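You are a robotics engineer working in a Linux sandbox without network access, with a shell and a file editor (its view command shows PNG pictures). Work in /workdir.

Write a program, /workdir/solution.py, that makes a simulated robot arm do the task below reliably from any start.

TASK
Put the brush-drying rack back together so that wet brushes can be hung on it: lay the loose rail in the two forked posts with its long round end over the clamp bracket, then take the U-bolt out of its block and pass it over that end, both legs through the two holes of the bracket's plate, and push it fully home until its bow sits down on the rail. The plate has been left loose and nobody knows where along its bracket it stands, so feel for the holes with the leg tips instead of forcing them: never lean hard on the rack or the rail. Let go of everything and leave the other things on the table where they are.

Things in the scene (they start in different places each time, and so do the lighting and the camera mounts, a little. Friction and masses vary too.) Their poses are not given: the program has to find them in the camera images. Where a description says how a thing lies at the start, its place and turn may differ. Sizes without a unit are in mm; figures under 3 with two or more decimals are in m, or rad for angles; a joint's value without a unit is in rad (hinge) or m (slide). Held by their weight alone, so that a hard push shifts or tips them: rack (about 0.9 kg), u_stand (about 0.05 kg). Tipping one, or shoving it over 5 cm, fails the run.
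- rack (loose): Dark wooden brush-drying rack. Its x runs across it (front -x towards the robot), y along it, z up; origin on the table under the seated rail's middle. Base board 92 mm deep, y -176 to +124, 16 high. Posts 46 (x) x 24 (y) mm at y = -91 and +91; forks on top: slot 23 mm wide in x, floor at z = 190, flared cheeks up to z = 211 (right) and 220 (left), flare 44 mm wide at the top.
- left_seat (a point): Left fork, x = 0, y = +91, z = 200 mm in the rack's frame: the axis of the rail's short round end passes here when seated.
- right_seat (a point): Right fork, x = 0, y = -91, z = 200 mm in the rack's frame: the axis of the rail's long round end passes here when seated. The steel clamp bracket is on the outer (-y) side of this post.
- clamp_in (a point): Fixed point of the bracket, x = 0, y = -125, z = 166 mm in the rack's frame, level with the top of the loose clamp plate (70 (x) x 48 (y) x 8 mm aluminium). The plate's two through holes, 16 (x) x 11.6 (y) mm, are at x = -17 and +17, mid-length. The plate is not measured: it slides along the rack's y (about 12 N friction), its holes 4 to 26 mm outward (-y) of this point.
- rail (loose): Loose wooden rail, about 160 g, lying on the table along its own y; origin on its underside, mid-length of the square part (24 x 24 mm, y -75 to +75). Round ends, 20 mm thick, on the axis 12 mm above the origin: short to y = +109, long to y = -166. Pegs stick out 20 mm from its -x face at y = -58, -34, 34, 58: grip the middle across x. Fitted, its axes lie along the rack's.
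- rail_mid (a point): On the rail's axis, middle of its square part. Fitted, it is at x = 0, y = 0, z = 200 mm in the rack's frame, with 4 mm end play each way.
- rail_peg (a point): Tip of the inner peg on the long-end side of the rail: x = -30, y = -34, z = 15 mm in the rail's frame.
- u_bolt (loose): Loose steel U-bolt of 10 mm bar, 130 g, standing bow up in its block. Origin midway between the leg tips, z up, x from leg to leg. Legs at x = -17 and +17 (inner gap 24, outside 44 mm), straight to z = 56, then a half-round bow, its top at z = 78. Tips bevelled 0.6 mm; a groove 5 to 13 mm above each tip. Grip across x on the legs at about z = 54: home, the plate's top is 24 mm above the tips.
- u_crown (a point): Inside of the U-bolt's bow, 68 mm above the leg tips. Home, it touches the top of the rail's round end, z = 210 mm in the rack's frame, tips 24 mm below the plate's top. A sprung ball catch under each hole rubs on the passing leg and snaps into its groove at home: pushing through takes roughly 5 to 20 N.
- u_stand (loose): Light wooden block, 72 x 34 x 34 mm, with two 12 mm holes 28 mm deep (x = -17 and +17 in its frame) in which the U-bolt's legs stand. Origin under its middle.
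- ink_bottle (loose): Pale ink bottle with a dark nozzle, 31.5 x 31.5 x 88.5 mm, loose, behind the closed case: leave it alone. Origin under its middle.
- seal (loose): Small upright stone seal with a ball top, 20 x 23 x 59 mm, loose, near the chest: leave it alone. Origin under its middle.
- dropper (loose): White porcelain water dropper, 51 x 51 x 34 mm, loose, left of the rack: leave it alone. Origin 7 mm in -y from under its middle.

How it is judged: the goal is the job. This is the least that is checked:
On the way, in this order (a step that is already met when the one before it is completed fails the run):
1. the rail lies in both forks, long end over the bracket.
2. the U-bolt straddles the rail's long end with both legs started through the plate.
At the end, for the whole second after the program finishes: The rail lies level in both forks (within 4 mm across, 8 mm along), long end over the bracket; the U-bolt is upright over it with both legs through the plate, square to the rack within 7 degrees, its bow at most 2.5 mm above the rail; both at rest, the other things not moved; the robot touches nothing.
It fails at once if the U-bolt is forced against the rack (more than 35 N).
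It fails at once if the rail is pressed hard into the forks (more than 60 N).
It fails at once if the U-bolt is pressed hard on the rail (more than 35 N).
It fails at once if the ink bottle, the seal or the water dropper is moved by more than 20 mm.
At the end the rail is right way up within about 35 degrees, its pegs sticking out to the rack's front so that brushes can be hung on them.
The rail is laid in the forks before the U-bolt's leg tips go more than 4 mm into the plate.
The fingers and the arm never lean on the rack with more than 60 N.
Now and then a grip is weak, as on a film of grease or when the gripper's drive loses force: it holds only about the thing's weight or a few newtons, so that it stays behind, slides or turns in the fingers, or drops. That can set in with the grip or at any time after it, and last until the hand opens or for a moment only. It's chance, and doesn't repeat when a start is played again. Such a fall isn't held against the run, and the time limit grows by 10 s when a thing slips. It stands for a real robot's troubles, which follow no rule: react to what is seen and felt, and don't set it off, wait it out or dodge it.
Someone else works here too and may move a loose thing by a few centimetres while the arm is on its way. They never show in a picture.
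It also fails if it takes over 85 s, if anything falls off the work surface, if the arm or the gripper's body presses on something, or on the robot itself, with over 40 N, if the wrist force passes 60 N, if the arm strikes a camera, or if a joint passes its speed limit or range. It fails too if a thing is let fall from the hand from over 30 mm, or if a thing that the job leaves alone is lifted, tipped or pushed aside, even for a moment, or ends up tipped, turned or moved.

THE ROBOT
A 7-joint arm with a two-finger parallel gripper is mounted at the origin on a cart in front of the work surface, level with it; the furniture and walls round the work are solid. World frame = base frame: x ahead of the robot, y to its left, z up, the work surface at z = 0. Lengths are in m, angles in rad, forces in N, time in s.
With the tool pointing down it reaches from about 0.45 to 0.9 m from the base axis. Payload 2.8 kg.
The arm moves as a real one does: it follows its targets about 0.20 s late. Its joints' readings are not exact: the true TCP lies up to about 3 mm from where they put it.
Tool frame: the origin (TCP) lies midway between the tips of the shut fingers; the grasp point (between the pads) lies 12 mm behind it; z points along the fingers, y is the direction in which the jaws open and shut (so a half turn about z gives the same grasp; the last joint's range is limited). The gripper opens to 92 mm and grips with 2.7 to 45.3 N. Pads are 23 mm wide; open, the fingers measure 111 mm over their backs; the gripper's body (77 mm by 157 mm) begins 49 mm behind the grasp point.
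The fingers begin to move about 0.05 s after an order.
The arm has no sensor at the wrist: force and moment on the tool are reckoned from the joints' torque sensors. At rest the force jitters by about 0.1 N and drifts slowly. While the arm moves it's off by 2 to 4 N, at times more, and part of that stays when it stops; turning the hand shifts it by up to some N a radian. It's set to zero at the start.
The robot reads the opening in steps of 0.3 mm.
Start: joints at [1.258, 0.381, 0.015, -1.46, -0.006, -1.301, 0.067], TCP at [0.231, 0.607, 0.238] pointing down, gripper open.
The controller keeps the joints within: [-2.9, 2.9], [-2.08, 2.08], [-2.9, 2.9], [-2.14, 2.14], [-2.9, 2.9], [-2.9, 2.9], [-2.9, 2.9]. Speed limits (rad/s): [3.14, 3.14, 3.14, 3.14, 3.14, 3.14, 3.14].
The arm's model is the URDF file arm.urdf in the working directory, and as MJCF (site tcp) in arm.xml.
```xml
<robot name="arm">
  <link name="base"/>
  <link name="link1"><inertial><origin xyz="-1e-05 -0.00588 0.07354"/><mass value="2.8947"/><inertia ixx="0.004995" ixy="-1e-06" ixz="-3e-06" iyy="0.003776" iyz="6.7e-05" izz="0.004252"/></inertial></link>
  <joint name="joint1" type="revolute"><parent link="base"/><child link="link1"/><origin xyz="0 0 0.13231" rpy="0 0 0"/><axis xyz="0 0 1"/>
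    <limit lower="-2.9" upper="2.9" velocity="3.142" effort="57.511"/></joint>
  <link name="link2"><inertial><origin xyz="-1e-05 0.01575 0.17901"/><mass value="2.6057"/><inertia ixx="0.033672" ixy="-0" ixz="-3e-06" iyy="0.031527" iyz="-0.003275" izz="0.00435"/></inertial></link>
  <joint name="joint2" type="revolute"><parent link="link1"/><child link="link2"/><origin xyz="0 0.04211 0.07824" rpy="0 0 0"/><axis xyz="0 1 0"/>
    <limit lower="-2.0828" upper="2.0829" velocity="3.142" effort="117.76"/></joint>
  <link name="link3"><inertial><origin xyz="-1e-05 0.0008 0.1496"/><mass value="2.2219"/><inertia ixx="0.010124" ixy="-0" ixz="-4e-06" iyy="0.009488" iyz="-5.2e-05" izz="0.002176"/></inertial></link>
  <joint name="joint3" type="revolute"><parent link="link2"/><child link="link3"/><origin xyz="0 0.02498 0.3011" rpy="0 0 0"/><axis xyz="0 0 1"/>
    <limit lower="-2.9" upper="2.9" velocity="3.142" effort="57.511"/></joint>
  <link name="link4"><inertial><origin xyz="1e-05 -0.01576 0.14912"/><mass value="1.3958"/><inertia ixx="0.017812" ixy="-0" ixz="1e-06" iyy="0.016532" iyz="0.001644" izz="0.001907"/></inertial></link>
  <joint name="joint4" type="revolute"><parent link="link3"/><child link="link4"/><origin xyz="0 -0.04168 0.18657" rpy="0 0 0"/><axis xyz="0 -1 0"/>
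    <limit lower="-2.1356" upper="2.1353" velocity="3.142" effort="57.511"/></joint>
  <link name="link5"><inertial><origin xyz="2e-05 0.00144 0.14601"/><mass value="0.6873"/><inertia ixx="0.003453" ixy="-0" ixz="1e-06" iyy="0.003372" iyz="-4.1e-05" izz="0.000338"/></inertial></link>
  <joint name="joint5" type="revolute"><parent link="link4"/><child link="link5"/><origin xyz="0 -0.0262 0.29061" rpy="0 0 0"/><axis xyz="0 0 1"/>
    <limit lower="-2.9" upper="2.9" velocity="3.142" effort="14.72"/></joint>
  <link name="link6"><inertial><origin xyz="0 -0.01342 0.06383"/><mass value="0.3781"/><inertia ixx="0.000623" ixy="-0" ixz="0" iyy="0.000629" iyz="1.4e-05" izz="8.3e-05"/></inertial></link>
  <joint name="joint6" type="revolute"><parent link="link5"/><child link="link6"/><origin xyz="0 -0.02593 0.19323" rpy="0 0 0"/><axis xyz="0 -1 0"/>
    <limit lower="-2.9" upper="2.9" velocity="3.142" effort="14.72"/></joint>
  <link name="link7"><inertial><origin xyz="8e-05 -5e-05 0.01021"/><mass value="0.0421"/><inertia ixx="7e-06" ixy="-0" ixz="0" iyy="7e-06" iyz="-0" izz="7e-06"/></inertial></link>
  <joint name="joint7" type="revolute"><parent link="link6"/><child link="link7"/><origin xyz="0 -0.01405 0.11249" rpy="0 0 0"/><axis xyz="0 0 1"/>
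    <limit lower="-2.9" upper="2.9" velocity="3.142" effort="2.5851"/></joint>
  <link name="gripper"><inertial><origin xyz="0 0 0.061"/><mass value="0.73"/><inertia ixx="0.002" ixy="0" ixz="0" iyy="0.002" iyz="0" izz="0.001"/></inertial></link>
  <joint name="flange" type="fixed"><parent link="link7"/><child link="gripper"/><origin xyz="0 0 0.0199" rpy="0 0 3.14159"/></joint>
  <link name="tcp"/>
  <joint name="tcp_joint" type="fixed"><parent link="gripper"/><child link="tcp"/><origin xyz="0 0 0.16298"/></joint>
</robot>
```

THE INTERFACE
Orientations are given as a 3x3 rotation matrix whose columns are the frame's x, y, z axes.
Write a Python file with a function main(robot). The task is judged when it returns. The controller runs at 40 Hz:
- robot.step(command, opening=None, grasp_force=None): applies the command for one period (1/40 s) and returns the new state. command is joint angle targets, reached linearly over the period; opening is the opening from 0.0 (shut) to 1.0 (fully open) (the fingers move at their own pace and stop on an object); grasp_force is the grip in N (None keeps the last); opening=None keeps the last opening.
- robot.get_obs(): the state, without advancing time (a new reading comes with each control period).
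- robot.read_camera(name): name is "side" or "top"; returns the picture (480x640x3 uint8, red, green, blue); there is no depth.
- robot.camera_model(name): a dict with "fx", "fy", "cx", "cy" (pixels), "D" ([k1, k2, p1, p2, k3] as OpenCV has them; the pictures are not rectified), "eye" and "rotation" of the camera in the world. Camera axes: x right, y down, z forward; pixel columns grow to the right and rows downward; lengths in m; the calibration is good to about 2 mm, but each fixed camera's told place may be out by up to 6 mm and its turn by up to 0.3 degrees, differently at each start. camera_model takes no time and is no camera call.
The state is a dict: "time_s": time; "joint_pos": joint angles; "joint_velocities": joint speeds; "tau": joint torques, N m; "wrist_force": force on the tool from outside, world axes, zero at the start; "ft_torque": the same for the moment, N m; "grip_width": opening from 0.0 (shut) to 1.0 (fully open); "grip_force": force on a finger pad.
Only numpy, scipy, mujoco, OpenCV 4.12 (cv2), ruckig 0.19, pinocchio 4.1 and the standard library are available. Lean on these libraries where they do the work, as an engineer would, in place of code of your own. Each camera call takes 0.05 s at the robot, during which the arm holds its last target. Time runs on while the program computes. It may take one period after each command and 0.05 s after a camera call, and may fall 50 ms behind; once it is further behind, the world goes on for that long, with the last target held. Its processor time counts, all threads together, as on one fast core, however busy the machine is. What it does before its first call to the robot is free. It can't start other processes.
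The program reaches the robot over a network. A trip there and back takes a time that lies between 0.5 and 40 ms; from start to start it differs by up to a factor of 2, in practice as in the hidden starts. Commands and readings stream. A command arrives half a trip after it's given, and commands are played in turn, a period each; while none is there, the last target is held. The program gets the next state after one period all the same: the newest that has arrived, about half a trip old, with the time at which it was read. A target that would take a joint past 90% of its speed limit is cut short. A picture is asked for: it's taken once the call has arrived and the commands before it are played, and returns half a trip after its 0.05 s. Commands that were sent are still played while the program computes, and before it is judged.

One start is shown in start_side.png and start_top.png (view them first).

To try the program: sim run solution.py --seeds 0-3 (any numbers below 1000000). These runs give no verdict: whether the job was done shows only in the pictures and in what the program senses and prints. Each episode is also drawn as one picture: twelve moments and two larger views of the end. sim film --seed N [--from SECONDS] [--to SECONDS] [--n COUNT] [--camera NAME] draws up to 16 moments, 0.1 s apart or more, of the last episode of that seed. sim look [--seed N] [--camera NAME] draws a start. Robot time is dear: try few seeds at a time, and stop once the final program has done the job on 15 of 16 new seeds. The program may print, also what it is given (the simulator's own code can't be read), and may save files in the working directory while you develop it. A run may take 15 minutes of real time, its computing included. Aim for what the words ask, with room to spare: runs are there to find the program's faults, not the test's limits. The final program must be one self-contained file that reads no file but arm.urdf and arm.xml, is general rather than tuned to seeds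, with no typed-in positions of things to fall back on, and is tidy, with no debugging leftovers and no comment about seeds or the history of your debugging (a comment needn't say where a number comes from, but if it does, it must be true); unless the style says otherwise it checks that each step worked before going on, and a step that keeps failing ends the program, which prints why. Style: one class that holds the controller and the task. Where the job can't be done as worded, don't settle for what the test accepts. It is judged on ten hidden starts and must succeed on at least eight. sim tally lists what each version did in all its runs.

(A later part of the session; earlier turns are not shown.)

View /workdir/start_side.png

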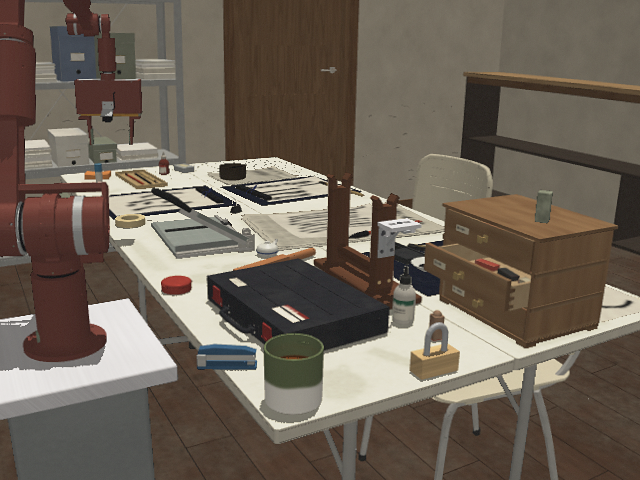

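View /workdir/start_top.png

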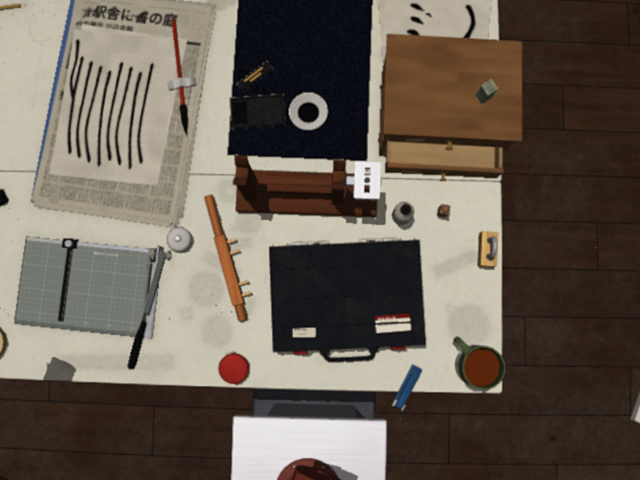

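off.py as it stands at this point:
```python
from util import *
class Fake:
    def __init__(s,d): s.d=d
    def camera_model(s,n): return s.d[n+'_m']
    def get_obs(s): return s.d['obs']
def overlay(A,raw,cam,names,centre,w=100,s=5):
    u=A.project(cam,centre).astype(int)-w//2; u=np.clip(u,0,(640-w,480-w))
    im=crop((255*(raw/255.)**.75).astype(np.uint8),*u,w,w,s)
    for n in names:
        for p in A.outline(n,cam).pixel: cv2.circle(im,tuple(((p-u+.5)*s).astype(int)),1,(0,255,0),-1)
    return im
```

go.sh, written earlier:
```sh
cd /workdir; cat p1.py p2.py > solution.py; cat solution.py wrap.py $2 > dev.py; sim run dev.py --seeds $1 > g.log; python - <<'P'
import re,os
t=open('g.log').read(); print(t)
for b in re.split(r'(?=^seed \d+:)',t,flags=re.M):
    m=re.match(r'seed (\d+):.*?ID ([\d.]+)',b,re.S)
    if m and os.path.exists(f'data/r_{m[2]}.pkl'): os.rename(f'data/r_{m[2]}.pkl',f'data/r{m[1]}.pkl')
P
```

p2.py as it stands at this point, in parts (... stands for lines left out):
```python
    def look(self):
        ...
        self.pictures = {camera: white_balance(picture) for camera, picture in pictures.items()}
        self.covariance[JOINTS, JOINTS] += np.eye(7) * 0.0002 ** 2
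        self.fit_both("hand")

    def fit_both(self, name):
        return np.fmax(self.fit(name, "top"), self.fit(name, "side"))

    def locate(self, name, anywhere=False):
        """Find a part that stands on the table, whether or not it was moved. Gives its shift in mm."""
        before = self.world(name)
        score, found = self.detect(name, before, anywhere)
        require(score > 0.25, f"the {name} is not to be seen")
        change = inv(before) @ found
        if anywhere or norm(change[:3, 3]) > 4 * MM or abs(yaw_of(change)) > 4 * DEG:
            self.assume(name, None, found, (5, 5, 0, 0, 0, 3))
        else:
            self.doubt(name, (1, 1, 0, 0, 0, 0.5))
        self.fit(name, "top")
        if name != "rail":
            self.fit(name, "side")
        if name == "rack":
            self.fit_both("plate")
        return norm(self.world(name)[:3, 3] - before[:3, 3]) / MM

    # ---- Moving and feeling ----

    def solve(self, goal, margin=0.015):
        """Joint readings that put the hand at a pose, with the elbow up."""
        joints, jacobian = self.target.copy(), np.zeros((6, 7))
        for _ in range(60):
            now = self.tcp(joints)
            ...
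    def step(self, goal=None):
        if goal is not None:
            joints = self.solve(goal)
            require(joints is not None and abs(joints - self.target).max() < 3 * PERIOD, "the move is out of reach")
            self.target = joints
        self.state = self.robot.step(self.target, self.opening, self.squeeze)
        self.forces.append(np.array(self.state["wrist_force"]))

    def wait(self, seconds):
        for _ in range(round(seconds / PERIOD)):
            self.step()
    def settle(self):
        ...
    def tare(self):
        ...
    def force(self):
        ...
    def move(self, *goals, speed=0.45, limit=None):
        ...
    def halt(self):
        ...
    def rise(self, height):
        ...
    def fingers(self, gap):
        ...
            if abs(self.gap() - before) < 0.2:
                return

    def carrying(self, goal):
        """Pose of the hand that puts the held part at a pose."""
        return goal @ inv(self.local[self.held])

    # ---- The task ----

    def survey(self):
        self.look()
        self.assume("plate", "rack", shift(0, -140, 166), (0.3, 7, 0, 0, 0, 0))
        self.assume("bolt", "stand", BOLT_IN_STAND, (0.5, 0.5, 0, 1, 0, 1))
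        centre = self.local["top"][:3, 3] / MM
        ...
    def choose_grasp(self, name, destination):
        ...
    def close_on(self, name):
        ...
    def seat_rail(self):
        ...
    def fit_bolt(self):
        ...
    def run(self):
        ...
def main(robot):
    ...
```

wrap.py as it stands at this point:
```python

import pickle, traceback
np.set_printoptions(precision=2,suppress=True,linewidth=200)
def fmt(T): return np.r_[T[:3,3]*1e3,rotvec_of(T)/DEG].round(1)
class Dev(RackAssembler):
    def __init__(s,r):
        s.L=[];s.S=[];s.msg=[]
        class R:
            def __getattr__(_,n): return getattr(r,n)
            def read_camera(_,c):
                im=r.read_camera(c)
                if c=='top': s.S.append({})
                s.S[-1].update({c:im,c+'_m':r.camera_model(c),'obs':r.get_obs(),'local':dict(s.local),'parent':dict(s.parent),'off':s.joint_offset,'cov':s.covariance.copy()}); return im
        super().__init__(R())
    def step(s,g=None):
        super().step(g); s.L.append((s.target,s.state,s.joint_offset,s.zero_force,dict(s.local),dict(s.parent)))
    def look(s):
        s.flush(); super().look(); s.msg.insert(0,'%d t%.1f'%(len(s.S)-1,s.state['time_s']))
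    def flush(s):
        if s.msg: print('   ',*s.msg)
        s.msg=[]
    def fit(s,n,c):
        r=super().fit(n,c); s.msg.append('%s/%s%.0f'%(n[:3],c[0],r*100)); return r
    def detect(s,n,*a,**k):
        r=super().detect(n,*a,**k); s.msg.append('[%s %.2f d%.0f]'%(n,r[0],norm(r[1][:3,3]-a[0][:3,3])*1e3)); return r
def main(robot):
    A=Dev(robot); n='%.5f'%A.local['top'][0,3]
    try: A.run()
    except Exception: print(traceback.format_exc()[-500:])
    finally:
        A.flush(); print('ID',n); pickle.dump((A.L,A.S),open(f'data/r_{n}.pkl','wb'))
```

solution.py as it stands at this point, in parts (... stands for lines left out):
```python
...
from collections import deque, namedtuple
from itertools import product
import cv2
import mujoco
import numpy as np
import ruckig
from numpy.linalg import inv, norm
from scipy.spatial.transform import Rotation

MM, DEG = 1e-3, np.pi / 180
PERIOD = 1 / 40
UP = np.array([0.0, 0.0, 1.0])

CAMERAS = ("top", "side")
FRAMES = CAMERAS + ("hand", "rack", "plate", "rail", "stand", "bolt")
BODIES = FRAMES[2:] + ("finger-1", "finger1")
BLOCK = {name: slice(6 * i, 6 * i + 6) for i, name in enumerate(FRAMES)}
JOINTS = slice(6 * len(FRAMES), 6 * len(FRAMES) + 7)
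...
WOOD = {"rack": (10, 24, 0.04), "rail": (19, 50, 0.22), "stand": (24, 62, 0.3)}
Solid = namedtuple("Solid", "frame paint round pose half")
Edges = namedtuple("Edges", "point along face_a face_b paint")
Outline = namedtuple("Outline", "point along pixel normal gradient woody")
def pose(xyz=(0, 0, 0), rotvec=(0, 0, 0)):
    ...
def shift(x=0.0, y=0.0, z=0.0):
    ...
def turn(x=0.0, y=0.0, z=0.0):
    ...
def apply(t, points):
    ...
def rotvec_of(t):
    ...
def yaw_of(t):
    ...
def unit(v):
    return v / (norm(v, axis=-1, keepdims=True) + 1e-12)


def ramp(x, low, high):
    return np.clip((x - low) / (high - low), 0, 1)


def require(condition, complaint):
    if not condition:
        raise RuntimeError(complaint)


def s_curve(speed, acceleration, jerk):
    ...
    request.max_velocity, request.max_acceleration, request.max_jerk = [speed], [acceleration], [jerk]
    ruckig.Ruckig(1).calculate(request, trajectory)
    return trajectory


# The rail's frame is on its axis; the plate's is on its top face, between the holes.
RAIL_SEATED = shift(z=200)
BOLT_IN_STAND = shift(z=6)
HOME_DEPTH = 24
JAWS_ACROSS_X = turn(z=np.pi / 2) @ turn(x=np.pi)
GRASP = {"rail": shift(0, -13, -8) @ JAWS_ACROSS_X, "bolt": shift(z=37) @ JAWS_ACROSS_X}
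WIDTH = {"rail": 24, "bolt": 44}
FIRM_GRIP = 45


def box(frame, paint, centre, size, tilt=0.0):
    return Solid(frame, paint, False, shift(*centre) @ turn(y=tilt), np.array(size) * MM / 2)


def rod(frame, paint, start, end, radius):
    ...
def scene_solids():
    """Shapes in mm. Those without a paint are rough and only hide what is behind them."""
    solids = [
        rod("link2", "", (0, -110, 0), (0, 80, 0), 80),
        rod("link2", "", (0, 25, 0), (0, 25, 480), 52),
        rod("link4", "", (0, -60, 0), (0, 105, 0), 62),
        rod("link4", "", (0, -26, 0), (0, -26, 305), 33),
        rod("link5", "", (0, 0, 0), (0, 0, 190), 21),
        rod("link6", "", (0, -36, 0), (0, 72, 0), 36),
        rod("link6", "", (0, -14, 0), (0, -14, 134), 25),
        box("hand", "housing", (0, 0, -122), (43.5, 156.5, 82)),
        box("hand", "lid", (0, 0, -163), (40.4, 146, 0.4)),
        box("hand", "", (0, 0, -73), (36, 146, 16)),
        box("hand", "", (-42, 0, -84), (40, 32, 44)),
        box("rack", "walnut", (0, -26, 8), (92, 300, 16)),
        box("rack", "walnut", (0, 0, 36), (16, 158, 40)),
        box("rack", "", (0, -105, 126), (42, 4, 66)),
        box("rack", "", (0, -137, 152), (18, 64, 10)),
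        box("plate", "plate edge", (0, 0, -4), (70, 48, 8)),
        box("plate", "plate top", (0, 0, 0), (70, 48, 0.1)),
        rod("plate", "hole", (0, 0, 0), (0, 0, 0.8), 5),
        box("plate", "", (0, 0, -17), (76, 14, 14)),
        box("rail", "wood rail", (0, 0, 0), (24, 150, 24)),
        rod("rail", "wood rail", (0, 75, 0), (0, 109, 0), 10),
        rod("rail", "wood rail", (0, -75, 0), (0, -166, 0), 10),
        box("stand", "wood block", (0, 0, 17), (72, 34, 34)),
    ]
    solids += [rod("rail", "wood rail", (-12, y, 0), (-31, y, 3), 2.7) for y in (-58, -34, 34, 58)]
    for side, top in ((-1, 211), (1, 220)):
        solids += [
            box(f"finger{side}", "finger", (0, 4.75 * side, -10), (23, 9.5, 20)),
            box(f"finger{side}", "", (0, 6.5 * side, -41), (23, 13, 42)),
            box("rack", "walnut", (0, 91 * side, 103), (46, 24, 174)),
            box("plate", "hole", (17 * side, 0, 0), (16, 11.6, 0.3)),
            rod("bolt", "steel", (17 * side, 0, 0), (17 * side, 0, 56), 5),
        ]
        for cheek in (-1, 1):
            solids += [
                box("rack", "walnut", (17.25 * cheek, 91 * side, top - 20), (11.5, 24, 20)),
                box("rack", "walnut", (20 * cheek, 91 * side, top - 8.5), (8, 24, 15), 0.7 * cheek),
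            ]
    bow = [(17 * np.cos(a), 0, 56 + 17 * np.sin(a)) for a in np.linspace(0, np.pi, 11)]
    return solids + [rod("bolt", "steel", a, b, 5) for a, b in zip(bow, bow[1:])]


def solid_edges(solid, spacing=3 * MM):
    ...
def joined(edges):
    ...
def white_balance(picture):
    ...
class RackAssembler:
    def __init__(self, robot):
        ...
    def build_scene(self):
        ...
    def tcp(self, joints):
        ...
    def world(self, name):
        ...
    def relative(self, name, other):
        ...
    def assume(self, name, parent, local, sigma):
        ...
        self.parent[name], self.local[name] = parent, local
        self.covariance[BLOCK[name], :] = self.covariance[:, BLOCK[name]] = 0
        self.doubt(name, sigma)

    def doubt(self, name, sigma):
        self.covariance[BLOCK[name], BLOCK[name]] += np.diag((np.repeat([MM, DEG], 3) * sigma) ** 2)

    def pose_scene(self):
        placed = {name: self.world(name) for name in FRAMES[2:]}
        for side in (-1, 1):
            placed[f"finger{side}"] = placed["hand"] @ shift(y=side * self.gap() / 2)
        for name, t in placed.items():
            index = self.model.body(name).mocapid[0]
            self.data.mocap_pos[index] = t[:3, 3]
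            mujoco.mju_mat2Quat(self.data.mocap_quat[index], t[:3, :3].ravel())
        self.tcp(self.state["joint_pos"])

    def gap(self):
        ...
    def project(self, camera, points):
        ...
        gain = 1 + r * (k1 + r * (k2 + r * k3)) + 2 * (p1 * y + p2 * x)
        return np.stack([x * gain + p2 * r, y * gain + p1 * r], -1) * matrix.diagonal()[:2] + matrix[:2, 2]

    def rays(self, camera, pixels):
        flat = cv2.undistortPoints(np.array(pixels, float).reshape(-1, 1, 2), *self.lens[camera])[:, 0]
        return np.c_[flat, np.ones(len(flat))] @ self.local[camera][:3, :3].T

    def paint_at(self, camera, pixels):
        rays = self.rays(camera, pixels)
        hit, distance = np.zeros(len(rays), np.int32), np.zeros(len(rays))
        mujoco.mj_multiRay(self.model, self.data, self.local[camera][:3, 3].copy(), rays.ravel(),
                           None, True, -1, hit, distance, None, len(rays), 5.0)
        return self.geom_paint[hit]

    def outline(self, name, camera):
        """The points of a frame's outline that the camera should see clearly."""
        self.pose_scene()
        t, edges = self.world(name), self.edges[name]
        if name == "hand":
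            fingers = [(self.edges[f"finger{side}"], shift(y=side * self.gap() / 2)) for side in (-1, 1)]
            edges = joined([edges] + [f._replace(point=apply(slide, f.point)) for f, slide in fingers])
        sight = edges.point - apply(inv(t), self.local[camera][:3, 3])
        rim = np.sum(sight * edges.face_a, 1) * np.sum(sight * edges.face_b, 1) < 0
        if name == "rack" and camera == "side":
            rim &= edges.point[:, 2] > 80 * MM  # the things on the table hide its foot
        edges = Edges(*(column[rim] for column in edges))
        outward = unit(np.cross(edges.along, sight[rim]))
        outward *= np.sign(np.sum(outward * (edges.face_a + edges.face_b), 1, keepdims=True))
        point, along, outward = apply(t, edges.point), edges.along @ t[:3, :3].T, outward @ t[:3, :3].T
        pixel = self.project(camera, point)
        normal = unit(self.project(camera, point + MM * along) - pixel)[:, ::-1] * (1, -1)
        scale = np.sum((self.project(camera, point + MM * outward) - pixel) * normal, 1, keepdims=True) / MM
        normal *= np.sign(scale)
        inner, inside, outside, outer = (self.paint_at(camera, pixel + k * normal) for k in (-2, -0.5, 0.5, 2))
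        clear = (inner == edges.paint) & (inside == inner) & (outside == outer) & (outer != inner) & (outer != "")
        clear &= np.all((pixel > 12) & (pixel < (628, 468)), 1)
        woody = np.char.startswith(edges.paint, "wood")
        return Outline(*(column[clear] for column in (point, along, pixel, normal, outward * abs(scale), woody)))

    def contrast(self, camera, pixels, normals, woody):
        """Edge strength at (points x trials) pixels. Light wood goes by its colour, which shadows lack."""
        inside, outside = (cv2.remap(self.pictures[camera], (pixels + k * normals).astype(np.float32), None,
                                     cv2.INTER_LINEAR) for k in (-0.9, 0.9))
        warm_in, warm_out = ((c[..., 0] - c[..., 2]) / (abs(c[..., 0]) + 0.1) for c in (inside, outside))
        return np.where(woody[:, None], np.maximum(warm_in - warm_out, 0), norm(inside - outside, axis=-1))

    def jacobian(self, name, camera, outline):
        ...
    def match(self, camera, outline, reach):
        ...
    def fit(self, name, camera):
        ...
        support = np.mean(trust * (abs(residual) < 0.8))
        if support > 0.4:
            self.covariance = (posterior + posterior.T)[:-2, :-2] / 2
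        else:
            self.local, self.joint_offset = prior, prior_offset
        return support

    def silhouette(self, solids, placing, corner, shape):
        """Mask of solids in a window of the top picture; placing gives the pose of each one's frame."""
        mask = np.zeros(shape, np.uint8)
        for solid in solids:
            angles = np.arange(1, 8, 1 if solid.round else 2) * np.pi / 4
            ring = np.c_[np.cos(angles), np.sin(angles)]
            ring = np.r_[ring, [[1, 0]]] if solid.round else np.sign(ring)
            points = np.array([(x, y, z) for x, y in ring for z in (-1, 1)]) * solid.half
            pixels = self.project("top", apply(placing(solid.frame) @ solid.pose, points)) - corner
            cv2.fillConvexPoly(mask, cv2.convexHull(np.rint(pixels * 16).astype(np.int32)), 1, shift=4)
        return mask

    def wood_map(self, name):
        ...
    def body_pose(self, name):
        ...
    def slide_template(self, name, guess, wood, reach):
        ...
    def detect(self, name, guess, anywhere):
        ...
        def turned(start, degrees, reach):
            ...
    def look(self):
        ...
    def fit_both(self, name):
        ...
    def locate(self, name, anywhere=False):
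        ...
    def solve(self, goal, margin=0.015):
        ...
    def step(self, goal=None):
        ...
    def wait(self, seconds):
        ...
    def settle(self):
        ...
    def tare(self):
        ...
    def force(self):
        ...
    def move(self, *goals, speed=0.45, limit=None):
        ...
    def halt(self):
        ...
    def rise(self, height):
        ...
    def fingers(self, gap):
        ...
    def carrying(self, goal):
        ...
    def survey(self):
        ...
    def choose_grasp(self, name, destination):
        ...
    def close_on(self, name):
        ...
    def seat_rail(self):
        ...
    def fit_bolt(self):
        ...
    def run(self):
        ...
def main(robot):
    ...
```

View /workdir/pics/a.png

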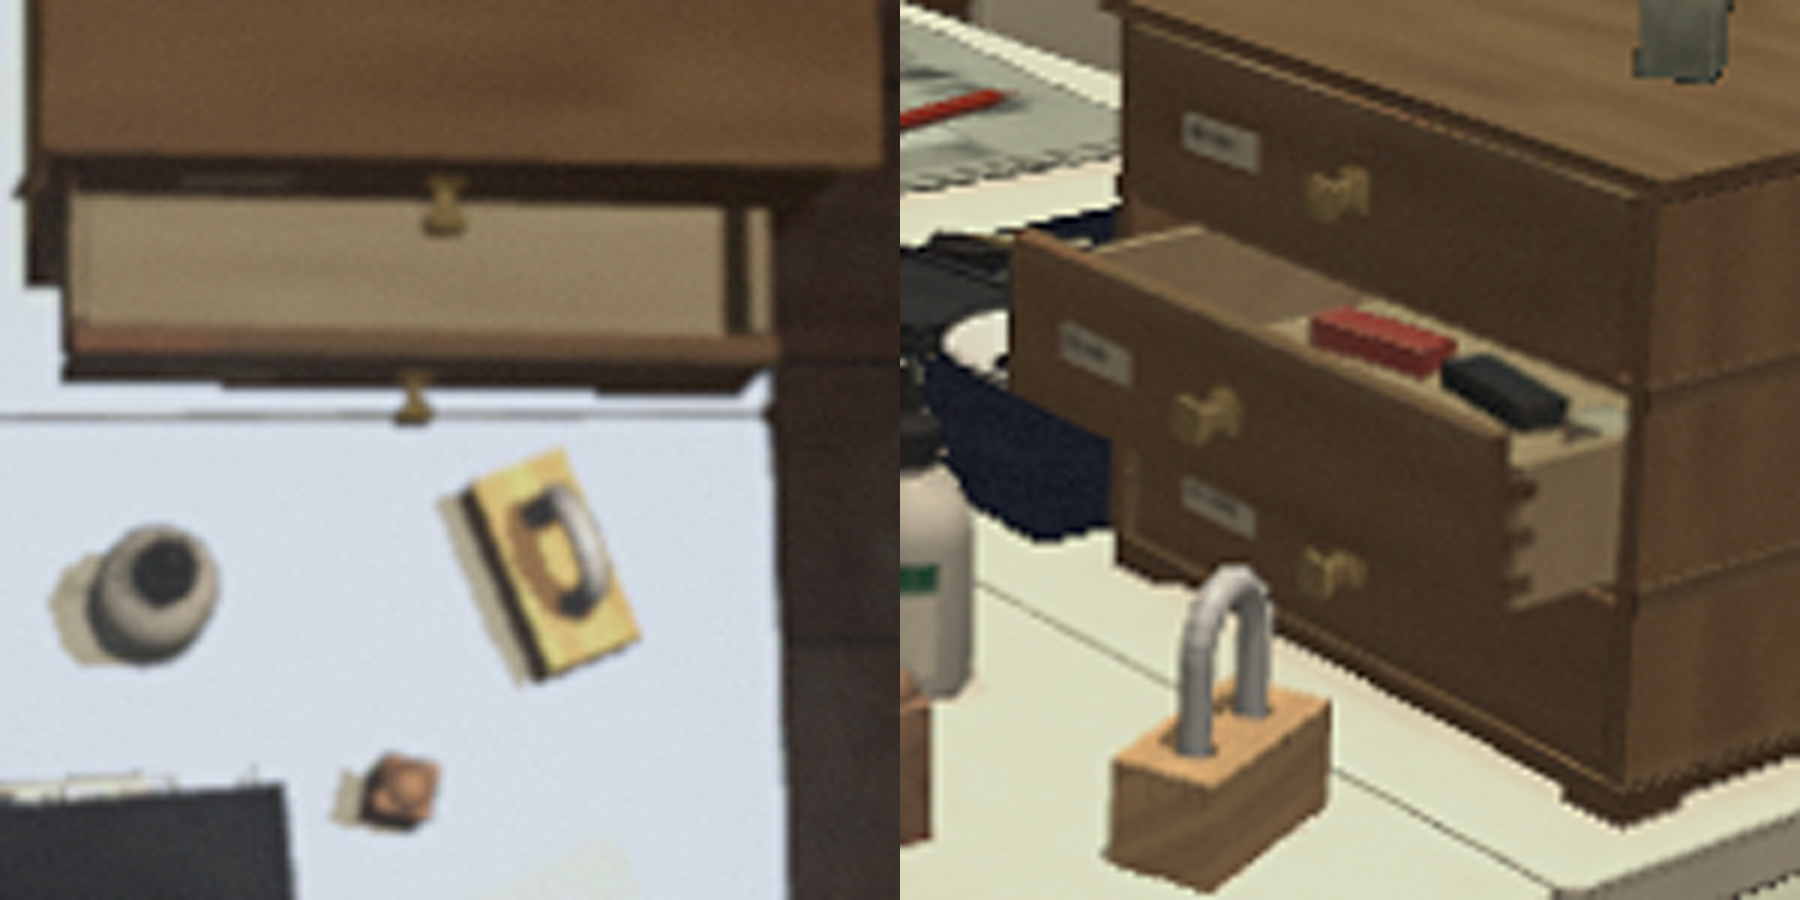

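```bash
cd /workdir; python - <<'E'
from off import *; from solution import *
d=load(15); A=RackAssembler(Fake(d)); A.pictures={c:white_balance(d[c]) for c in CAMERAS}; A.look=lambda:A.fit_both('hand'); A.survey()
def tri(a,b):
    r=A.rays('top',[370+a[0]/6-.5,110+a[1]/6-.5])[0]; s=A.rays('side',[390+(b[0]-900)/6-.5,210+b[1]/6-.5])[0]; e,f=A.local['top'][:3,3],A.local['side'][:3,3]
    t=np.linalg.lstsq(np.c_[r,-s],f-e)[0]; print(((e+t[0]*r)*1e3).round(),((f+t[1]*s)*1e3).round())
tri((778,362),(1500,440)); tri((70,352),(1014,233)); tri((413,422),(1192,420)); tri((882,165),(1660,183)); print(A.world('stand'))
E
```

```text
[ 654. -366.  130.] [ 658. -370.  132.]
[ 659. -135.  131.] [ 663. -137.  132.]
[ 641. -250.  104.] [ 644. -252.  105.]
[ 700. -384.  204.] [ 701. -384.  205.]
[[-0.93084429  0.36541607  0.          0.60825242]
 [-0.36541607 -0.93084429  0.         -0.31384914]
 [ 0.          0.          1.          0.        ]
 [ 0.          0.          0.          1.        ]]
```

```bash
cd /workdir; python - <<'E'
s=open('p1.py').read()
s=s.replace('''woody = np.char.startswith(edges.paint, "wood")''','''woody = np.char.startswith(edges.paint, "wood") & (point[:, 2] < 40 * MM)''')
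s=s.replace('''        return np.where(woody[:, None], np.maximum(warm_in - warm_out, 0), norm(inside - outside, axis=-1))''','''        step = inside - outside
        plain = norm(step, axis=-1) + abs(step[..., 0] - step[..., 2])
        return np.where(woody[:, None], np.maximum(warm_in - warm_out, 0), plain)''')
s=s.replace("Light wood goes by its colour, which shadows lack.","Light wood on the table goes by colour, which shadows lack.")
s=s.replace('(0, 4.75 * side, -10), (23, 9.5, 20)','(0, 4.25 * side, -10), (23, 8.5, 20)')
s=s.replace('''    def paint_at(self, camera, pixels):
''','''    def cast(self, camera, pixels):
        """Paint and depth of the modelled scene at some pixels."""
''').replace("return self.geom_paint[hit]","return self.geom_paint[hit], np.where(hit < 0, 9.0, distance)").replace("self.paint_at(camera, pixel + k * normal)","self.cast(camera, pixel + k * normal)[0]")
s=s.replace('''    def silhouette(''','''    def seek(self, name, poses, slides, cameras=CAMERAS):
        """Try a part at every pose moved by every slide; gives the best agreement with the edges, and that pose."""
        edges, scores = self.edges[name], np.zeros((len(poses), len(slides)))
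        self.pose_scene(without=name)
        for camera in cameras:
            eye, axis = self.local[camera][:3, 3], self.local[camera][:3, 2]
            depth = np.full((480, 640), np.nan)
            for i, t in enumerate(poses):
                sight = edges.point - apply(inv(t), eye)
                rim = np.flatnonzero(np.sum(sight * edges.face_a, 1) * np.sum(sight * edges.face_b, 1) < 0)
                point = apply(t, edges.point[rim])
                middle = point + slides.mean(0)
                tangent = self.project(camera, middle + MM * edges.along[rim] @ t[:3, :3].T) - self.project(camera, middle)
                points = point[:, None] + slides
                pixels = np.clip(self.project(camera, points), 0, (639, 479))
                u, v = np.rint(pixels).astype(int).transpose(2, 0, 1)
                new = np.unique((v * 640 + u)[np.isnan(depth[v, u])])
                if len(new):
                    depth.flat[new] = self.cast(camera, np.c_[new % 640, new // 640])[1]
                strength = self.contrast(camera, pixels, unit(tangent)[:, None, ::-1] * (1, -1), np.zeros(len(rim), bool))
                votes = np.where((points - eye) @ axis < depth[v, u], strength / (strength + 0.1), 0.3)
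                scores[i] += np.average(votes, 0, norm(tangent, axis=1)) / len(cameras)
        i, j = np.unravel_index(scores.argmax(), scores.shape)
        return scores[i, j], pose(slides[j]) @ poses[i]

    def silhouette(''')
s=s.replace('''    def pose_scene(self):
        placed = {name: self.world(name) for name in FRAMES[2:]}''','''    def pose_scene(self, without=None):
        placed = {name: shift(z=-9000) if name == without else self.world(name) for name in FRAMES[2:]}''')
s=s.replace('''def require(''','''def grid(frame, xs=(0,), ys=(0,), zs=(0,)):
    """World vectors for all combinations of steps, in mm, along a frame's axes."""
    return np.array(list(product(xs, ys, zs))) * MM @ frame[:3, :3].T


def require(''')
open('p1.py','w').write(s)

s=open('p2.py').read()
a=s.index('    def locate'); b=s.index('    # ---- Moving')
s=s[:a]+'''    def locate(self, name, anywhere=False):
        """Find a wooden part that may have been moved over the table. Gives its shift in mm."""
        before = self.world(name)
        score, found = self.detect(name, before, anywhere)
        unmoved = self.slide_template(name, before, self.wood_map(name), 1)[0]
        if anywhere or score > max(0.25, unmoved + 0.04):
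            self.local[name] = inv(self.world(self.parent[name])) @ found
            self.doubt(name, (5, 5, 0, 0, 0, 3))
        else:
            self.doubt(name, (0.5, 0.5, 0, 0, 0, 0.3))
        support = self.fit(name, "top") if name == "rail" else self.fit_both(name)
        require(support > 0.4, f"the {name} is not to be seen")
        if name == "rack":
            self.fit_both("plate")
        return distance(self.world(name), before)

'''+s[b:]
s=s.replace('''["wrist_force"]))
''','''["wrist_force"]))
        if self.held and self.gap() < WIDTH[self.held] - 8:
            lost, self.held = self.held, None
            raise RuntimeError(f"the {lost} slipped out of the fingers")
''')
s=s[:s.index('    # ---- The task')]+'''    def press(self, frame, aim, force, fastest=12):
        """One period of lowering the held part in a frame, slowing to a stop as it meets a force.

        The arm keeps building up force while it lags its target, so the target is only ever
        put a little below where the arm is. The speed is in mm/s.
        """
        lead = np.clip(0.3 * (force - self.force()[2]), -1.5, LAG * fastest)
        goal = aim.copy()
        goal[2, 3] = self.relative(self.held, frame)[2, 3] - lead * MM
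        self.step(self.carrying(self.world(frame) @ goal))

    def lower(self, frame, aim, floor, force, fastest=12, yielding=False):
        """Lower the held part to a height in mm (gives True) or until a force stops it (gives False)."""
        aim, heights = aim.copy(), []
        while self.height(frame) > floor:
            heights.append(self.height(frame))
            loaded = np.mean(list(self.forces)[-4:], 0)[2] - self.zero_force[2] > force
            if loaded or (len(heights) > 80 and heights[-80] - heights[-1] < 0.3):
                return False
            if yielding:
                aim[:2, 3] += 0.05 * (self.relative(self.held, frame)[:2, 3] - aim[:2, 3])
            self.press(frame, aim, force + 2, fastest)
        return True

    def height(self, frame):
        return self.relative(self.held, frame)[2, 3] / MM

    # ---- Gripping ----

    def choose_grasp(self, name, upright, destination):
        """The handiest grasp that reaches both ends. Near the base the hand has to lean about its jaws' axis."""
        options = []
        for lean, flip in product(np.array([0, 8, -8, 16, -16, -24, -32, -40]) * DEG, (0, np.pi)):
            grasp = upright @ turn(z=flip) @ shift(z=-10 * abs(np.sin(lean))) @ turn(y=lean)
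            ends = [self.solve(t @ grasp, margin=0.05) for t in (self.world(name), destination)]
            if all(joints is not None for joints in ends):
                options.append((10 * abs(lean) + abs(ends[0][6] - self.target[6]), grasp))
        require(options, f"the {name} is out of reach")
        return min(options, key=lambda option: option[0])[1]

    def close_on(self, name):
        """Shut the fingers, which centres the part between them and squares it to them."""
        self.settle()
        self.fingers(0)
        require(abs(self.gap() - WIDTH[name]) < 3, f"the fingers missed the {name}")
        held = self.relative(name, "hand")
        across = held[:3, np.argmax(abs(held[1, :3]))]
        held[:3, :3] = Rotation.align_vectors([(0, across[1], 0)], [across])[0].as_matrix() @ held[:3, :3]
        held[1, 3] = 0
        self.assume(name, "hand", held, IN_HAND[name])
        self.held = name

    def inspect(self):
        """See how the held part sits in the fingers. Gives whether it has slid or turned there."""
        name, hand = self.held, self.world("hand")
        cameras = CAMERAS if name == "rail" else ("side",)
        steps = np.arange(-1.5, 1.6, 0.75)
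        unmoved = self.seek(name, [self.world(name)], grid(hand, steps, steps, steps), cameras)[0]
        pivot = shift(z=-10)
        angles = np.r_[-60:-12:3, -12:12:1.5, 12:61:3] * DEG
        poses = [hand @ pivot @ turn(y=a) @ inv(pivot) @ self.local[name] for a in angles]
        score, found = self.seek(name, poses, grid(hand, np.arange(-6, 6.1, 1.5), zs=np.arange(-24, 22, 1.5)), cameras)
        slipped = score > unmoved + 0.02
        if slipped:
            self.assume(name, "hand", inv(hand) @ found, IN_HAND[name])
        self.fit_both(name)
        return slipped

    def release(self, parent, sigma):
        name, self.held = self.held, None
        self.assume(name, parent, self.relative(name, parent), sigma)
        self.halt()
        self.fingers(WIDTH[name] + 20)

    # ---- The rail ----

    def pick_rail(self):
        self.opening = 56 / 92
        for look in range(4):
            grasp = self.choose_grasp("rail", GRASP["rail"], self.world("rack") @ RAIL_SEATED)
            hover = shift(z=40) @ self.world("rail") @ grasp
            self.move(*([hover] if look else [shift(z=90) @ hover, hover]))
            self.look()
            if self.locate("rail") < 6:
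                break
        self.tare()
        goal = self.world("rail") @ grasp
        require(self.move(shift(z=32) @ goal, goal, speed=0.06, limit=10), "the fingers struck something")
        self.close_on("rail")

    def place_rail(self):
        self.move(self.rise(250), self.carrying(self.world("rack") @ shift(z=55) @ RAIL_SEATED), speed=0.35)
        for _ in range(4):
            self.look()
            moved, slipped = self.locate("rack") > 4, self.inspect()
            self.move(self.carrying(self.world("rack") @ shift(z=38) @ RAIL_SEATED))
            if not moved and not slipped:
                break
        self.tare()
        self.move(self.carrying(self.world("rack") @ shift(z=3) @ RAIL_SEATED), speed=0.03, limit=6)
        self.lower("rack", RAIL_SEATED, 194, 4)
        print("rail at", self.relative("rail", "rack")[:3, 3] / MM, self.force())
        require(self.height("rack") < 204, "the rail did not go down into the forks")
        self.release("rack", (1, 2, 1, 0.5, 3, 0.5))
        self.move(self.rise(265))

    def rail_is_seated(self):
        self.look()
        self.locate("rack")
        seat = self.world("rack") @ RAIL_SEATED
        poses = [seat @ turn(x=a * DEG) for a in np.arange(-9, 9.1, 1.5)]
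        score, found = self.seek("rail", poses, grid(seat, (-1, 0, 1), range(-16, 17, 2), range(0, 21, 2)))
        self.assume("rail", "rack", inv(self.world("rack")) @ found, (1, 2, 1, 0.7, 8, 0.5))
        support = self.fit_both("rail")
        ends = apply(inv(RAIL_SEATED) @ self.local["rail"], FORKS) - FORKS
        print("seated", score, support, (ends / MM).ravel(), rotvec_of(self.local["rail"]) / DEG)
        return support > 0.5 and np.all(abs(ends) < np.array([3.5, 6, 3]) * MM)

    # ---- The U-bolt ----

    def pick_bolt(self):
        self.opening = 62 / 92
        grasp = self.choose_grasp("bolt", GRASP["bolt"], self.world("bolt"))
        for _ in range(4):
            self.move(shift(z=225) @ self.world("bolt") @ grasp)
            self.look()
            self.locate("stand")
            self.fit_both("bolt")
            self.move(shift(z=55) @ self.world("bolt") @ grasp)
            self.look()
            if self.fit("stand", "side") > 0.65:
                break
        self.fit("bolt", "side")
        self.tare()
        goal = self.world("bolt") @ grasp
        if not self.move(shift(z=48) @ goal, goal, speed=0.04, limit=6):
            print("blocked", self.relative("hand", "bolt")[:3, 3] / MM)
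            self.move(shift(z=1.5) @ self.world("hand"))
        self.close_on("bolt")
        if self.relative("bolt", "plate")[0, 0] < 0:
            self.local["bolt"] = self.local["bolt"] @ turn(z=np.pi)
        self.move(shift(z=40) @ self.tcp(self.target), speed=0.08)

    def feel_for_holes(self, aim):
        """Rest the leg tips lightly on the plate and sweep them along it, ever wider, until they drop in."""
        if self.lower("plate", aim, -4, 3):
            return aim
        surface, y = self.height("plate"), 0.0
        print("touch", surface)
        low, high = np.array([-153, -127]) - self.local["plate"][1, 3] / MM
        for end, twist in ((2.5, 0), (-2.5, 0), (5, 0), (-5, 0), (4, 2.5), (-4, -2.5), (high, 0), (low, 0)):
            end = np.clip(end, low, high)
            while abs(end - y) > 0.1:
                y += np.sign(end - y) * 3 * PERIOD
                yaw = yaw_of(aim) + np.clip(twist * DEG - yaw_of(aim), -0.2 * DEG, 0.2 * DEG)
                aim = pose((aim[0, 3], y * MM, 0), (0, 0, yaw))
                self.press("plate", aim, 3.5)
                if self.height("plate") < surface - 1.5:
                    aim[1, 3] = self.relative("bolt", "plate")[1, 3]
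                    print("dropped", aim[1, 3] / MM, y)
                    if self.lower("plate", aim, surface - 4, 6, yielding=True):
                        return aim
                    surface = self.height("plate")
        raise RuntimeError("the leg tips did not find the holes")

    def place_bolt(self):
        hover = self.carrying(self.world("plate") @ shift(z=62))
        self.move(self.rise(hover[2, 3] / MM), hover, speed=0.35)
        for _ in range(4):
            self.look()
            moved, slipped = self.locate("rack") > 4, self.inspect()
            aim = shift(x=0.5 * apply(self.local["rail"], np.array([0, -0.14, 0]))[0] / MM)
            self.move(self.carrying(self.world("plate") @ aim @ shift(z=52)))
            if not moved and not slipped:
                break
        self.tare()
        require(self.move(self.carrying(self.world("plate") @ aim @ shift(z=5)), speed=0.035, limit=6),
                "the U-bolt struck the rail")
        self.look()
        self.inspect()
        self.move(self.carrying(self.world("plate") @ aim @ shift(z=3)))
        self.tare()
        aim = self.feel_for_holes(aim)
        require(self.lower("plate", aim, 4 - HOME_DEPTH, 24, 8, yielding=True), "the U-bolt jams in the plate")
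        aim[:2, 3] = self.relative("bolt", "plate")[:2, 3]
        self.lower("plate", aim, -2 - HOME_DEPTH, 3.5, yielding=True)
        print("bolt at", self.relative("bolt", "plate")[:3, 3] / MM, self.force())
        self.release("plate", (1, 1, 1, 2, 1, 1))
        self.move(self.rise(265))

    def bolt_is_home(self):
        self.look()
        plate = self.world("plate")
        poses = [plate @ turn(x=a * DEG) for a in range(-8, 9, 2)]
        score, found = self.seek("bolt", poses, grid(plate, (-2, -1, 0, 1, 2), (0,), range(-26, 2)), ("side",))
        self.assume("bolt", "plate", inv(plate) @ found, (1, 0.5, 1, 2, 1, 1))
        support = self.fit_both("bolt")
        print("home", score, support, self.local["bolt"][:3, 3] / MM, rotvec_of(self.local["bolt"]) / DEG)
        return support > 0.5 and self.local["bolt"][2, 3] < (1.8 - HOME_DEPTH) * MM

    # ---- The task ----

    def survey(self):
        self.look()
        self.assume("plate", "rack", shift(0, -140, 166), (0.3, 7, 0, 0, 0, 0))
        self.assume("bolt", "stand", BOLT_IN_STAND, (0.5, 0.5, 0, 1, 0, 1))
        centre = self.local["top"][:3, 3] / MM
        for name, height in (("rack", 0), ("rail", 12), ("stand", 0)):
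            self.local[name] = shift(centre[0], centre[1], height)
            self.locate(name, anywhere=True)

    def run(self):
        self.survey()
        self.pick_rail()
        self.place_rail()
        require(self.rail_is_seated(), "rail")
        self.pick_bolt()
        self.place_bolt()
        print("RESULT", self.bolt_is_home(), self.rail_is_seated())


def main(robot):
    RackAssembler(robot).run()
'''
open('p2.py','w').write(s)
s=open('p1.py').read()
s=s.replace('''def ramp(''','''def distance(a, b):
    """Distance in mm between two poses."""
    return norm(a[:3, 3] - b[:3, 3]) / MM


def ramp(''').replace("PERIOD = 1 / 40\n","PERIOD, LAG = 1 / 40, 0.22\n").replace('FIRM_GRIP = 45','IN_HAND = {"rail": (0.3, 1, 1, 1, 0.2, 0.2), "bolt": (0.3, 0.7, 1, 1, 0.2, 1)}\nFIRM_GRIP = 45')
s=s.replace("hit, distance = np","hit, depth = np").replace("hit, distance, None","hit, depth, None").replace("9.0, distance)","9.0, depth)")
open('p1.py','w').write(s)
s=open('wrap.py').read()
s=s.replace('''def main''','''    def seek(s,n,*a,**k):
        r=super().seek(n,*a,**k); s.msg.append('<%s %.2f>'%(n,r[0])); return r
    def inspect(s):
        b=s.local[s.held]; r=super().inspect()
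        if r: s.msg.append('SLIP %s'%fmt(inv(b)@s.local[s.held]))
        return r
def main''').replace("s.msg.append('%s/%s%.0f'%(n[:3],c[0],r*100))","s.msg+=['%s/%s%.0f'%(n[:3],c[0],r*100)]*bool(r<.6)").replace('[-500:]','[-200:]')
open('wrap.py','w').write(s)
E
time bash go.sh 12-15
```

```text
seed 12: ran (16.92 s, 2.76 s of it while the program computed)
  peaks (forces smoothed over 0.04 s; joint_speed as a share of its limit): {'wrist_N': 3.59, 'joint_speed': 0.51}
  printed:
        0 t0.2 [rack 0.76 d285] [rail 0.82 d244] [stand 0.67 d292]
        1 t3.5 [rail 0.29 d0]
    rail at [  0.16   0.11 200.92] [-1.45  1.08  4.22]
        2 t8.5 [rack 0.49 d2] pla/t59 <rail 0.65> <rail 0.65>
    line 726, in rail_is_seated
        ends = apply(inv(RAIL_SEATED) @ self.local["rail"], FORKS) - FORKS
                                                            ^^^^^
    NameError: name 'FORKS' is not defined
    
        3 t14.9 [rack 0.56 d3] <rail 0.63>
    ID 0.36220
seed 13: ran (17.8 s, 2.22 s of it while the program computed)
  peaks (forces smoothed over 0.04 s; joint_speed as a share of its limit): {'wrist_N': 3.0, 'joint_speed': 0.46}; upsets: ['rail was moved 32 mm at 1.6 s']
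  printed:
        0 t0.2 [rack 0.76 d251] [rail 0.80 d252] [stand 0.65 d340]
        1 t3.2 [rail 0.39 d32]
        2 t4.6 [rail 0.17 d108]
    rail at [  0.3    0.02 200.92] [-0.48  0.24  4.09]
        3 t9.7 [rack 0.46 d3] <rail 0.65> <rail 0.64>
    line 726, in rail_is_seated
        ends = apply(inv(RAIL_SEATED) @ self.local["rail"], FORKS) - FORKS
                                                            ^^^^^
    NameError: name 'FORKS' is not defined
    
        4 t15.9 [rack 0.49 d3] <rail 0.62>
    ID 0.38137
seed 14: ran (17.12 s, 2.86 s of it while the program computed)
  peaks (forces smoothed over 0.04 s; joint_speed as a share of its limit): {'wrist_N': 2.78, 'joint_speed': 0.29}
  printed:
        0 t0.2 [rack 0.80 d238] [rail 0.81 d249] [stand 0.64 d339]
        1 t3.7 [rail 0.61 d0]
    rail at [  0.03   0.01 201.18] [-0.17  0.93  4.17]
        2 t8.8 [rack 0.41 d3] <rail 0.65> <rail 0.65>
    line 726, in rail_is_seated
        ends = apply(inv(RAIL_SEATED) @ self.local["rail"], FORKS) - FORKS
                                                            ^^^^^
    NameError: name 'FORKS' is not defined
    
        3 t15.1 [rack 0.51 d2] <rail 0.65>
    ID 0.35736
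seed 15: ran (16.22 s, 2.29 s of it while the program computed)
  peaks (forces smoothed over 0.04 s; joint_speed as a share of its limit): {'wrist_N': 3.05, 'joint_speed': 0.49}
  printed:
        0 t0.2 [rack 0.73 d316] [rail 0.82 d251] [stand 0.67 d366]
        1 t3.2 [rail 0.43 d0]
    rail at [  0.2   -0.02 200.45] [ 0.24 -0.54  4.01]
        2 t8.1 [rack 0.43 d3] <rail 0.61> <rail 0.61>
    line 726, in rail_is_seated
        ends = apply(inv(RAIL_SEATED) @ self.local["rail"], FORKS) - FORKS
                                                            ^^^^^
    NameError: name 'FORKS' is not defined
    
        3 t14.2 [rack 0.49 d3] pla/t60 <rail 0.61>
    ID 0.36112
seed 12 drawn, picture: /workdir/pics/film_27_12.png
seed 13 drawn, picture: /workdir/pics/film_27_13.png
seed 14 drawn, picture: /workdir/pics/film_27_14.png
seed 15 drawn, picture: /workdir/pics/film_27_15.png
4 run


real	0m34.979s
user	0m0.039s
sys	0m0.017s
```

```bash
cd /workdir; python - <<'E'
s=open('p1.py').read()
s=s.replace("BOLT_IN_STAND =","FORKS = np.array([(0, -91, 0), (0, 91, 0)]) * MM\nBOLT_IN_STAND =")
open('p1.py','w').write(s)
s=open('p2.py').read()
s=s.replace('''            self.move(*([hover] if look else [shift(z=90) @ hover, hover]))
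            self.look()
            if self.locate("rail") < 6:
''','''            aside = turn(z=0.25) @ shift(z=110) @ hover  # from here the arm hides none of the rail
            self.move(*([shift(z=70) @ hover, hover] if look else [aside]))
            self.look()
            if self.locate("rail") < 6 and look:
''')
open('p2.py','w').write(s)
E
time bash go.sh 15;  bash go.sh 3-6
```

```text
seed 15: ran (25.48 s, 2.74 s of it while the program computed)
  peaks (forces smoothed over 0.04 s; joint_speed as a share of its limit): {'wrist_N': 21.37, 'joint_speed': 0.49}
  printed:
        0 t0.2 [rack 0.73 d316] [rail 0.82 d251] [stand 0.67 d366]
        1 t3.3 [rail 0.82 d0]
        2 t5.2 [rail 0.37 d0]
    rail at [  0.16  -0.08 200.52] [-0.55  0.77  4.26]
        3 t10.1 [rack 0.43 d3] <rail 0.62> <rail 0.62>
    seated 0.6045066348428738 0.8839286 [-1.78 -0.41  0.51 -2.03 -0.41 -0.49] [-0.31 -8.25  0.1 ]
        4 t16.5 [rack 0.49 d3] pla/t60 <rail 0.60>
        5 t19.5 [stand 0.35 d5]
    blocked [ 0.71 -0.37 61.05]
     ~~~~~~~^^^^^^^^^^^^^^^^^^^^^^^^^^^^^^^^^^^^^^^^^^^^^^^^^^^^^^^^^^^^^^^^^^^^^
      File "/workdir/dev.py", line 84, in require
        raise RuntimeError(complaint)
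    RuntimeError: the fingers missed the bolt
    
        6 t21.3
    ID 0.36112
seed 15 drawn, picture: /workdir/pics/film_28_15.png
1 run

seed 3: ran (43.18 s, 5.11 s of it while the program computed)
  peaks (forces smoothed over 0.04 s; joint_speed as a share of its limit): {'wrist_N': 14.71, 'joint_speed': 0.48}; upsets: ['rail was moved 25 mm at 1.9 s']
  printed:
        0 t0.1 [rack 0.76 d281] [rail 0.81 d234] [stand 0.62 d367]
        1 t3.2 [rail 0.68 d25]
        2 t5.5 [rail 0.20 d0]
    rail at [  0.17  -0.19 200.3 ] [-1.15 -0.42  4.16]
        3 t10.8 [rack 0.46 d3] pla/t57 <rail 0.64> <rail 0.63>
    seated 0.6075157837029903 0.8101332 [-2.17 -0.48  0.38 -1.48 -0.48 -0.59] [-0.32 -8.54 -0.19]
        4 t17.1 [rack 0.50 d3] <rail 0.61>
        5 t20.4 [stand 0.49 d0]
    blocked [ 1.96 -1.67 51.18]
        6 t22.1 han/t56
        7 t28.6 [rack 0.49 d2] <bolt 0.43> <bolt 0.43>
    bolt at [ -0.82  -0.64 -20.21] [-0.39 -1.42  3.07]
        8 t32.2 <bolt 0.45> <bolt 0.52> bol/t10 bol/s48 SLIP [ -0.1 -49.9   8.1 -60.2  -0.1  -0.2]
    home 0.5576670156025956 0.38203093 [ -2.  -0. -21.] [ 0.  0. -0.]
        9 t40.9 <bolt 0.56> bol/t21 bol/s38
    seated 0.7067323962440621 0.92825115 [-2.63 -0.31  0.3  -2.02 -0.31  0.29] [-0.02 -9.92 -0.19]
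    RESULT False True
        10 t41.2 [rack 0.63 d2] <rail 0.71>
    ID 0.38253
seed 4: ran (44.9 s, 5.62 s of it while the program computed)
  peaks (forces smoothed over 0.04 s; joint_speed as a share of its limit): {'wrist_N': 15.4, 'joint_speed': 0.37}
  printed:
        0 t0.2 [rack 0.77 d272] [rail 0.88 d279] [stand 0.66 d353]
        1 t3.3 [rail 0.85 d0]
        2 t5.4 [rail 0.32 d25]
    rail at [  0.26   0.13 200.8 ] [-1.42 -0.36  4.2 ]
        3 t10.4 han/t57 [rack 0.45 d0] <rail 0.67> <rail 0.67>
    seated 0.6317406085287751 0.9305556 [-1.9   0.33 -0.02 -1.55  0.33  0.54] [ 0.17 -8.03 -0.13]
        4 t16.5 han/t56 [rack 0.53 d2] <rail 0.63>
        5 t19.8 [stand 0.57 d2]
        6 t21.6
        7 t27.4 [rack 0.52 d3] pla/s60 <bolt 0.49> <bolt 0.51> SLIP [ 0.  -1.  -5.8 -2.   0.   0.1]
        8 t29.1 [rack 0.53 d3] <bolt 0.49> <bolt 0.50>
    bolt at [ -1.09   0.94 -26.06] [ 0.57 -1.69  1.82]
        9 t32.6 <bolt 0.49> <bolt 0.53> bol/t33 bol/s41 SLIP [ -0.4 -44.1  -4.4 -48.8   0.3   0.2]
    home 0.5572770180323479 0.44703045 [ -2.49   0.41 -23.46] [ 1.01 -0.47  0.64]
        10 t42.6 <bolt 0.56> bol/t43 bol/s45
    seated 0.717255472025254 0.92477876 [-2.25  0.42  0.28 -1.73  0.42  0.73] [ 0.13 -8.81 -0.17]
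    RESULT False True
        11 t42.9 [rack 0.58 d4] <rail 0.72>
    ID 0.38319
seed 5: ran (43.06 s, 5.21 s of it while the program computed)
  peaks (forces smoothed over 0.04 s; joint_speed as a share of its limit): {'wrist_N': 2.61, 'joint_speed': 0.38}
  printed:
        0 t0.2 [rack 0.75 d322] [rail 0.85 d253] [stand 0.73 d345]
        1 t3.4 [rail 0.81 d0]
        2 t5.6 [rail 0.39 d0]
    rail at [  0.31   0.1  200.71] [-1.34 -0.05  4.42]
        3 t10.5 [rack 0.39 d2] <rail 0.66> <rail 0.65>
    seated 0.6625887793655356 0.6569343 [-1.87 -0.16  0.43 -1.28 -0.16  0.18] [-0.09 -4.33 -0.18]
        4 t16.7 [rack 0.54 d3] <rail 0.66>
        5 t20.1 [stand 0.48 d2]
        6 t21.8
        7 t27.5 [rack 0.51 d3] <bolt 0.49> <bolt 0.48>
    bolt at [ -1.04   0.   -26.1 ] [-0.93  0.28  0.14]
        8 t31.2 <bolt 0.48> <bolt 0.51> bol/t32 bol/s44 SLIP [  0.  -38.8  -7.5 -45.5  -0.1   0.2]
    home 0.4949170216289135 0.40127832 [ -3.13   0.09 -22.49] [-9.63 -0.86 -0.11]
        9 t40.7 <bolt 0.49> bol/t37 bol/s40
    seated 0.7276550625885002 0.7235023 [-2.11  0.11  0.33 -1.78  0.11  0.62] [ 0.08 -6.98 -0.11]
    RESULT False True
        10 t41.0 [rack 0.65 d5] <rail 0.73>
    ID 0.35761
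seed 6: ran (40.57 s, 4.18 s of it while the program computed)
  peaks (forces smoothed over 0.04 s; joint_speed as a share of its limit): {'wrist_N': 6.69, 'joint_speed': 0.55}
  printed:
        0 t0.2 [rack 0.75 d254] [rail 0.84 d267] [stand 0.66 d274]
        1 t3.2 [rail 0.84 d0]
        2 t5.4 [rail 0.52 d0]
    rail at [  0.12  -0.04 201.49] [-0.37  1.28  4.17]
        3 t10.4 [rack 0.39 d2] <rail 0.68> <rail 0.67>
    seated 0.6471220880949381 0.8034188 [-1.49 -0.14  0.8  -1.49 -0.14  0.9 ] [ 0.03 -7.27  0.  ]
        4 t16.6 [rack 0.44 d3] pla/t51 <rail 0.65>
        5 t19.8 [stand 0.45 d2]
        6 t21.6
        7 t27.1 [rack 0.44 d5] <bolt 0.52> <bolt 0.53>
    ^^^^^^^^^^^^^^^^^^^^^^^^^^^^^^^^^^^^^^^^^^^^^^^^^^^^^^^^^^^^^^^^^^^^^^^^^^^^
      File "/workdir/dev.py", line 84, in require
        raise RuntimeError(complaint)
    RuntimeError: the U-bolt jams in the plate
    
        8 t30.7 <bolt 0.53> <bolt 0.58> bol/s34 SLIP [-0.1 26.8 -1.3 45.   0.1 -0. ]
    ID 0.36539
seed 3 drawn, picture: /workdir/pics/film_32_3.png
seed 4 drawn, picture: /workdir/pics/film_32_4.png
seed 5 drawn, picture: /workdir/pics/film_32_5.png
seed 6 drawn, picture: /workdir/pics/film_32_6.png
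4 run


real	0m40.421s
user	0m0.045s
sys	0m0.020s
```

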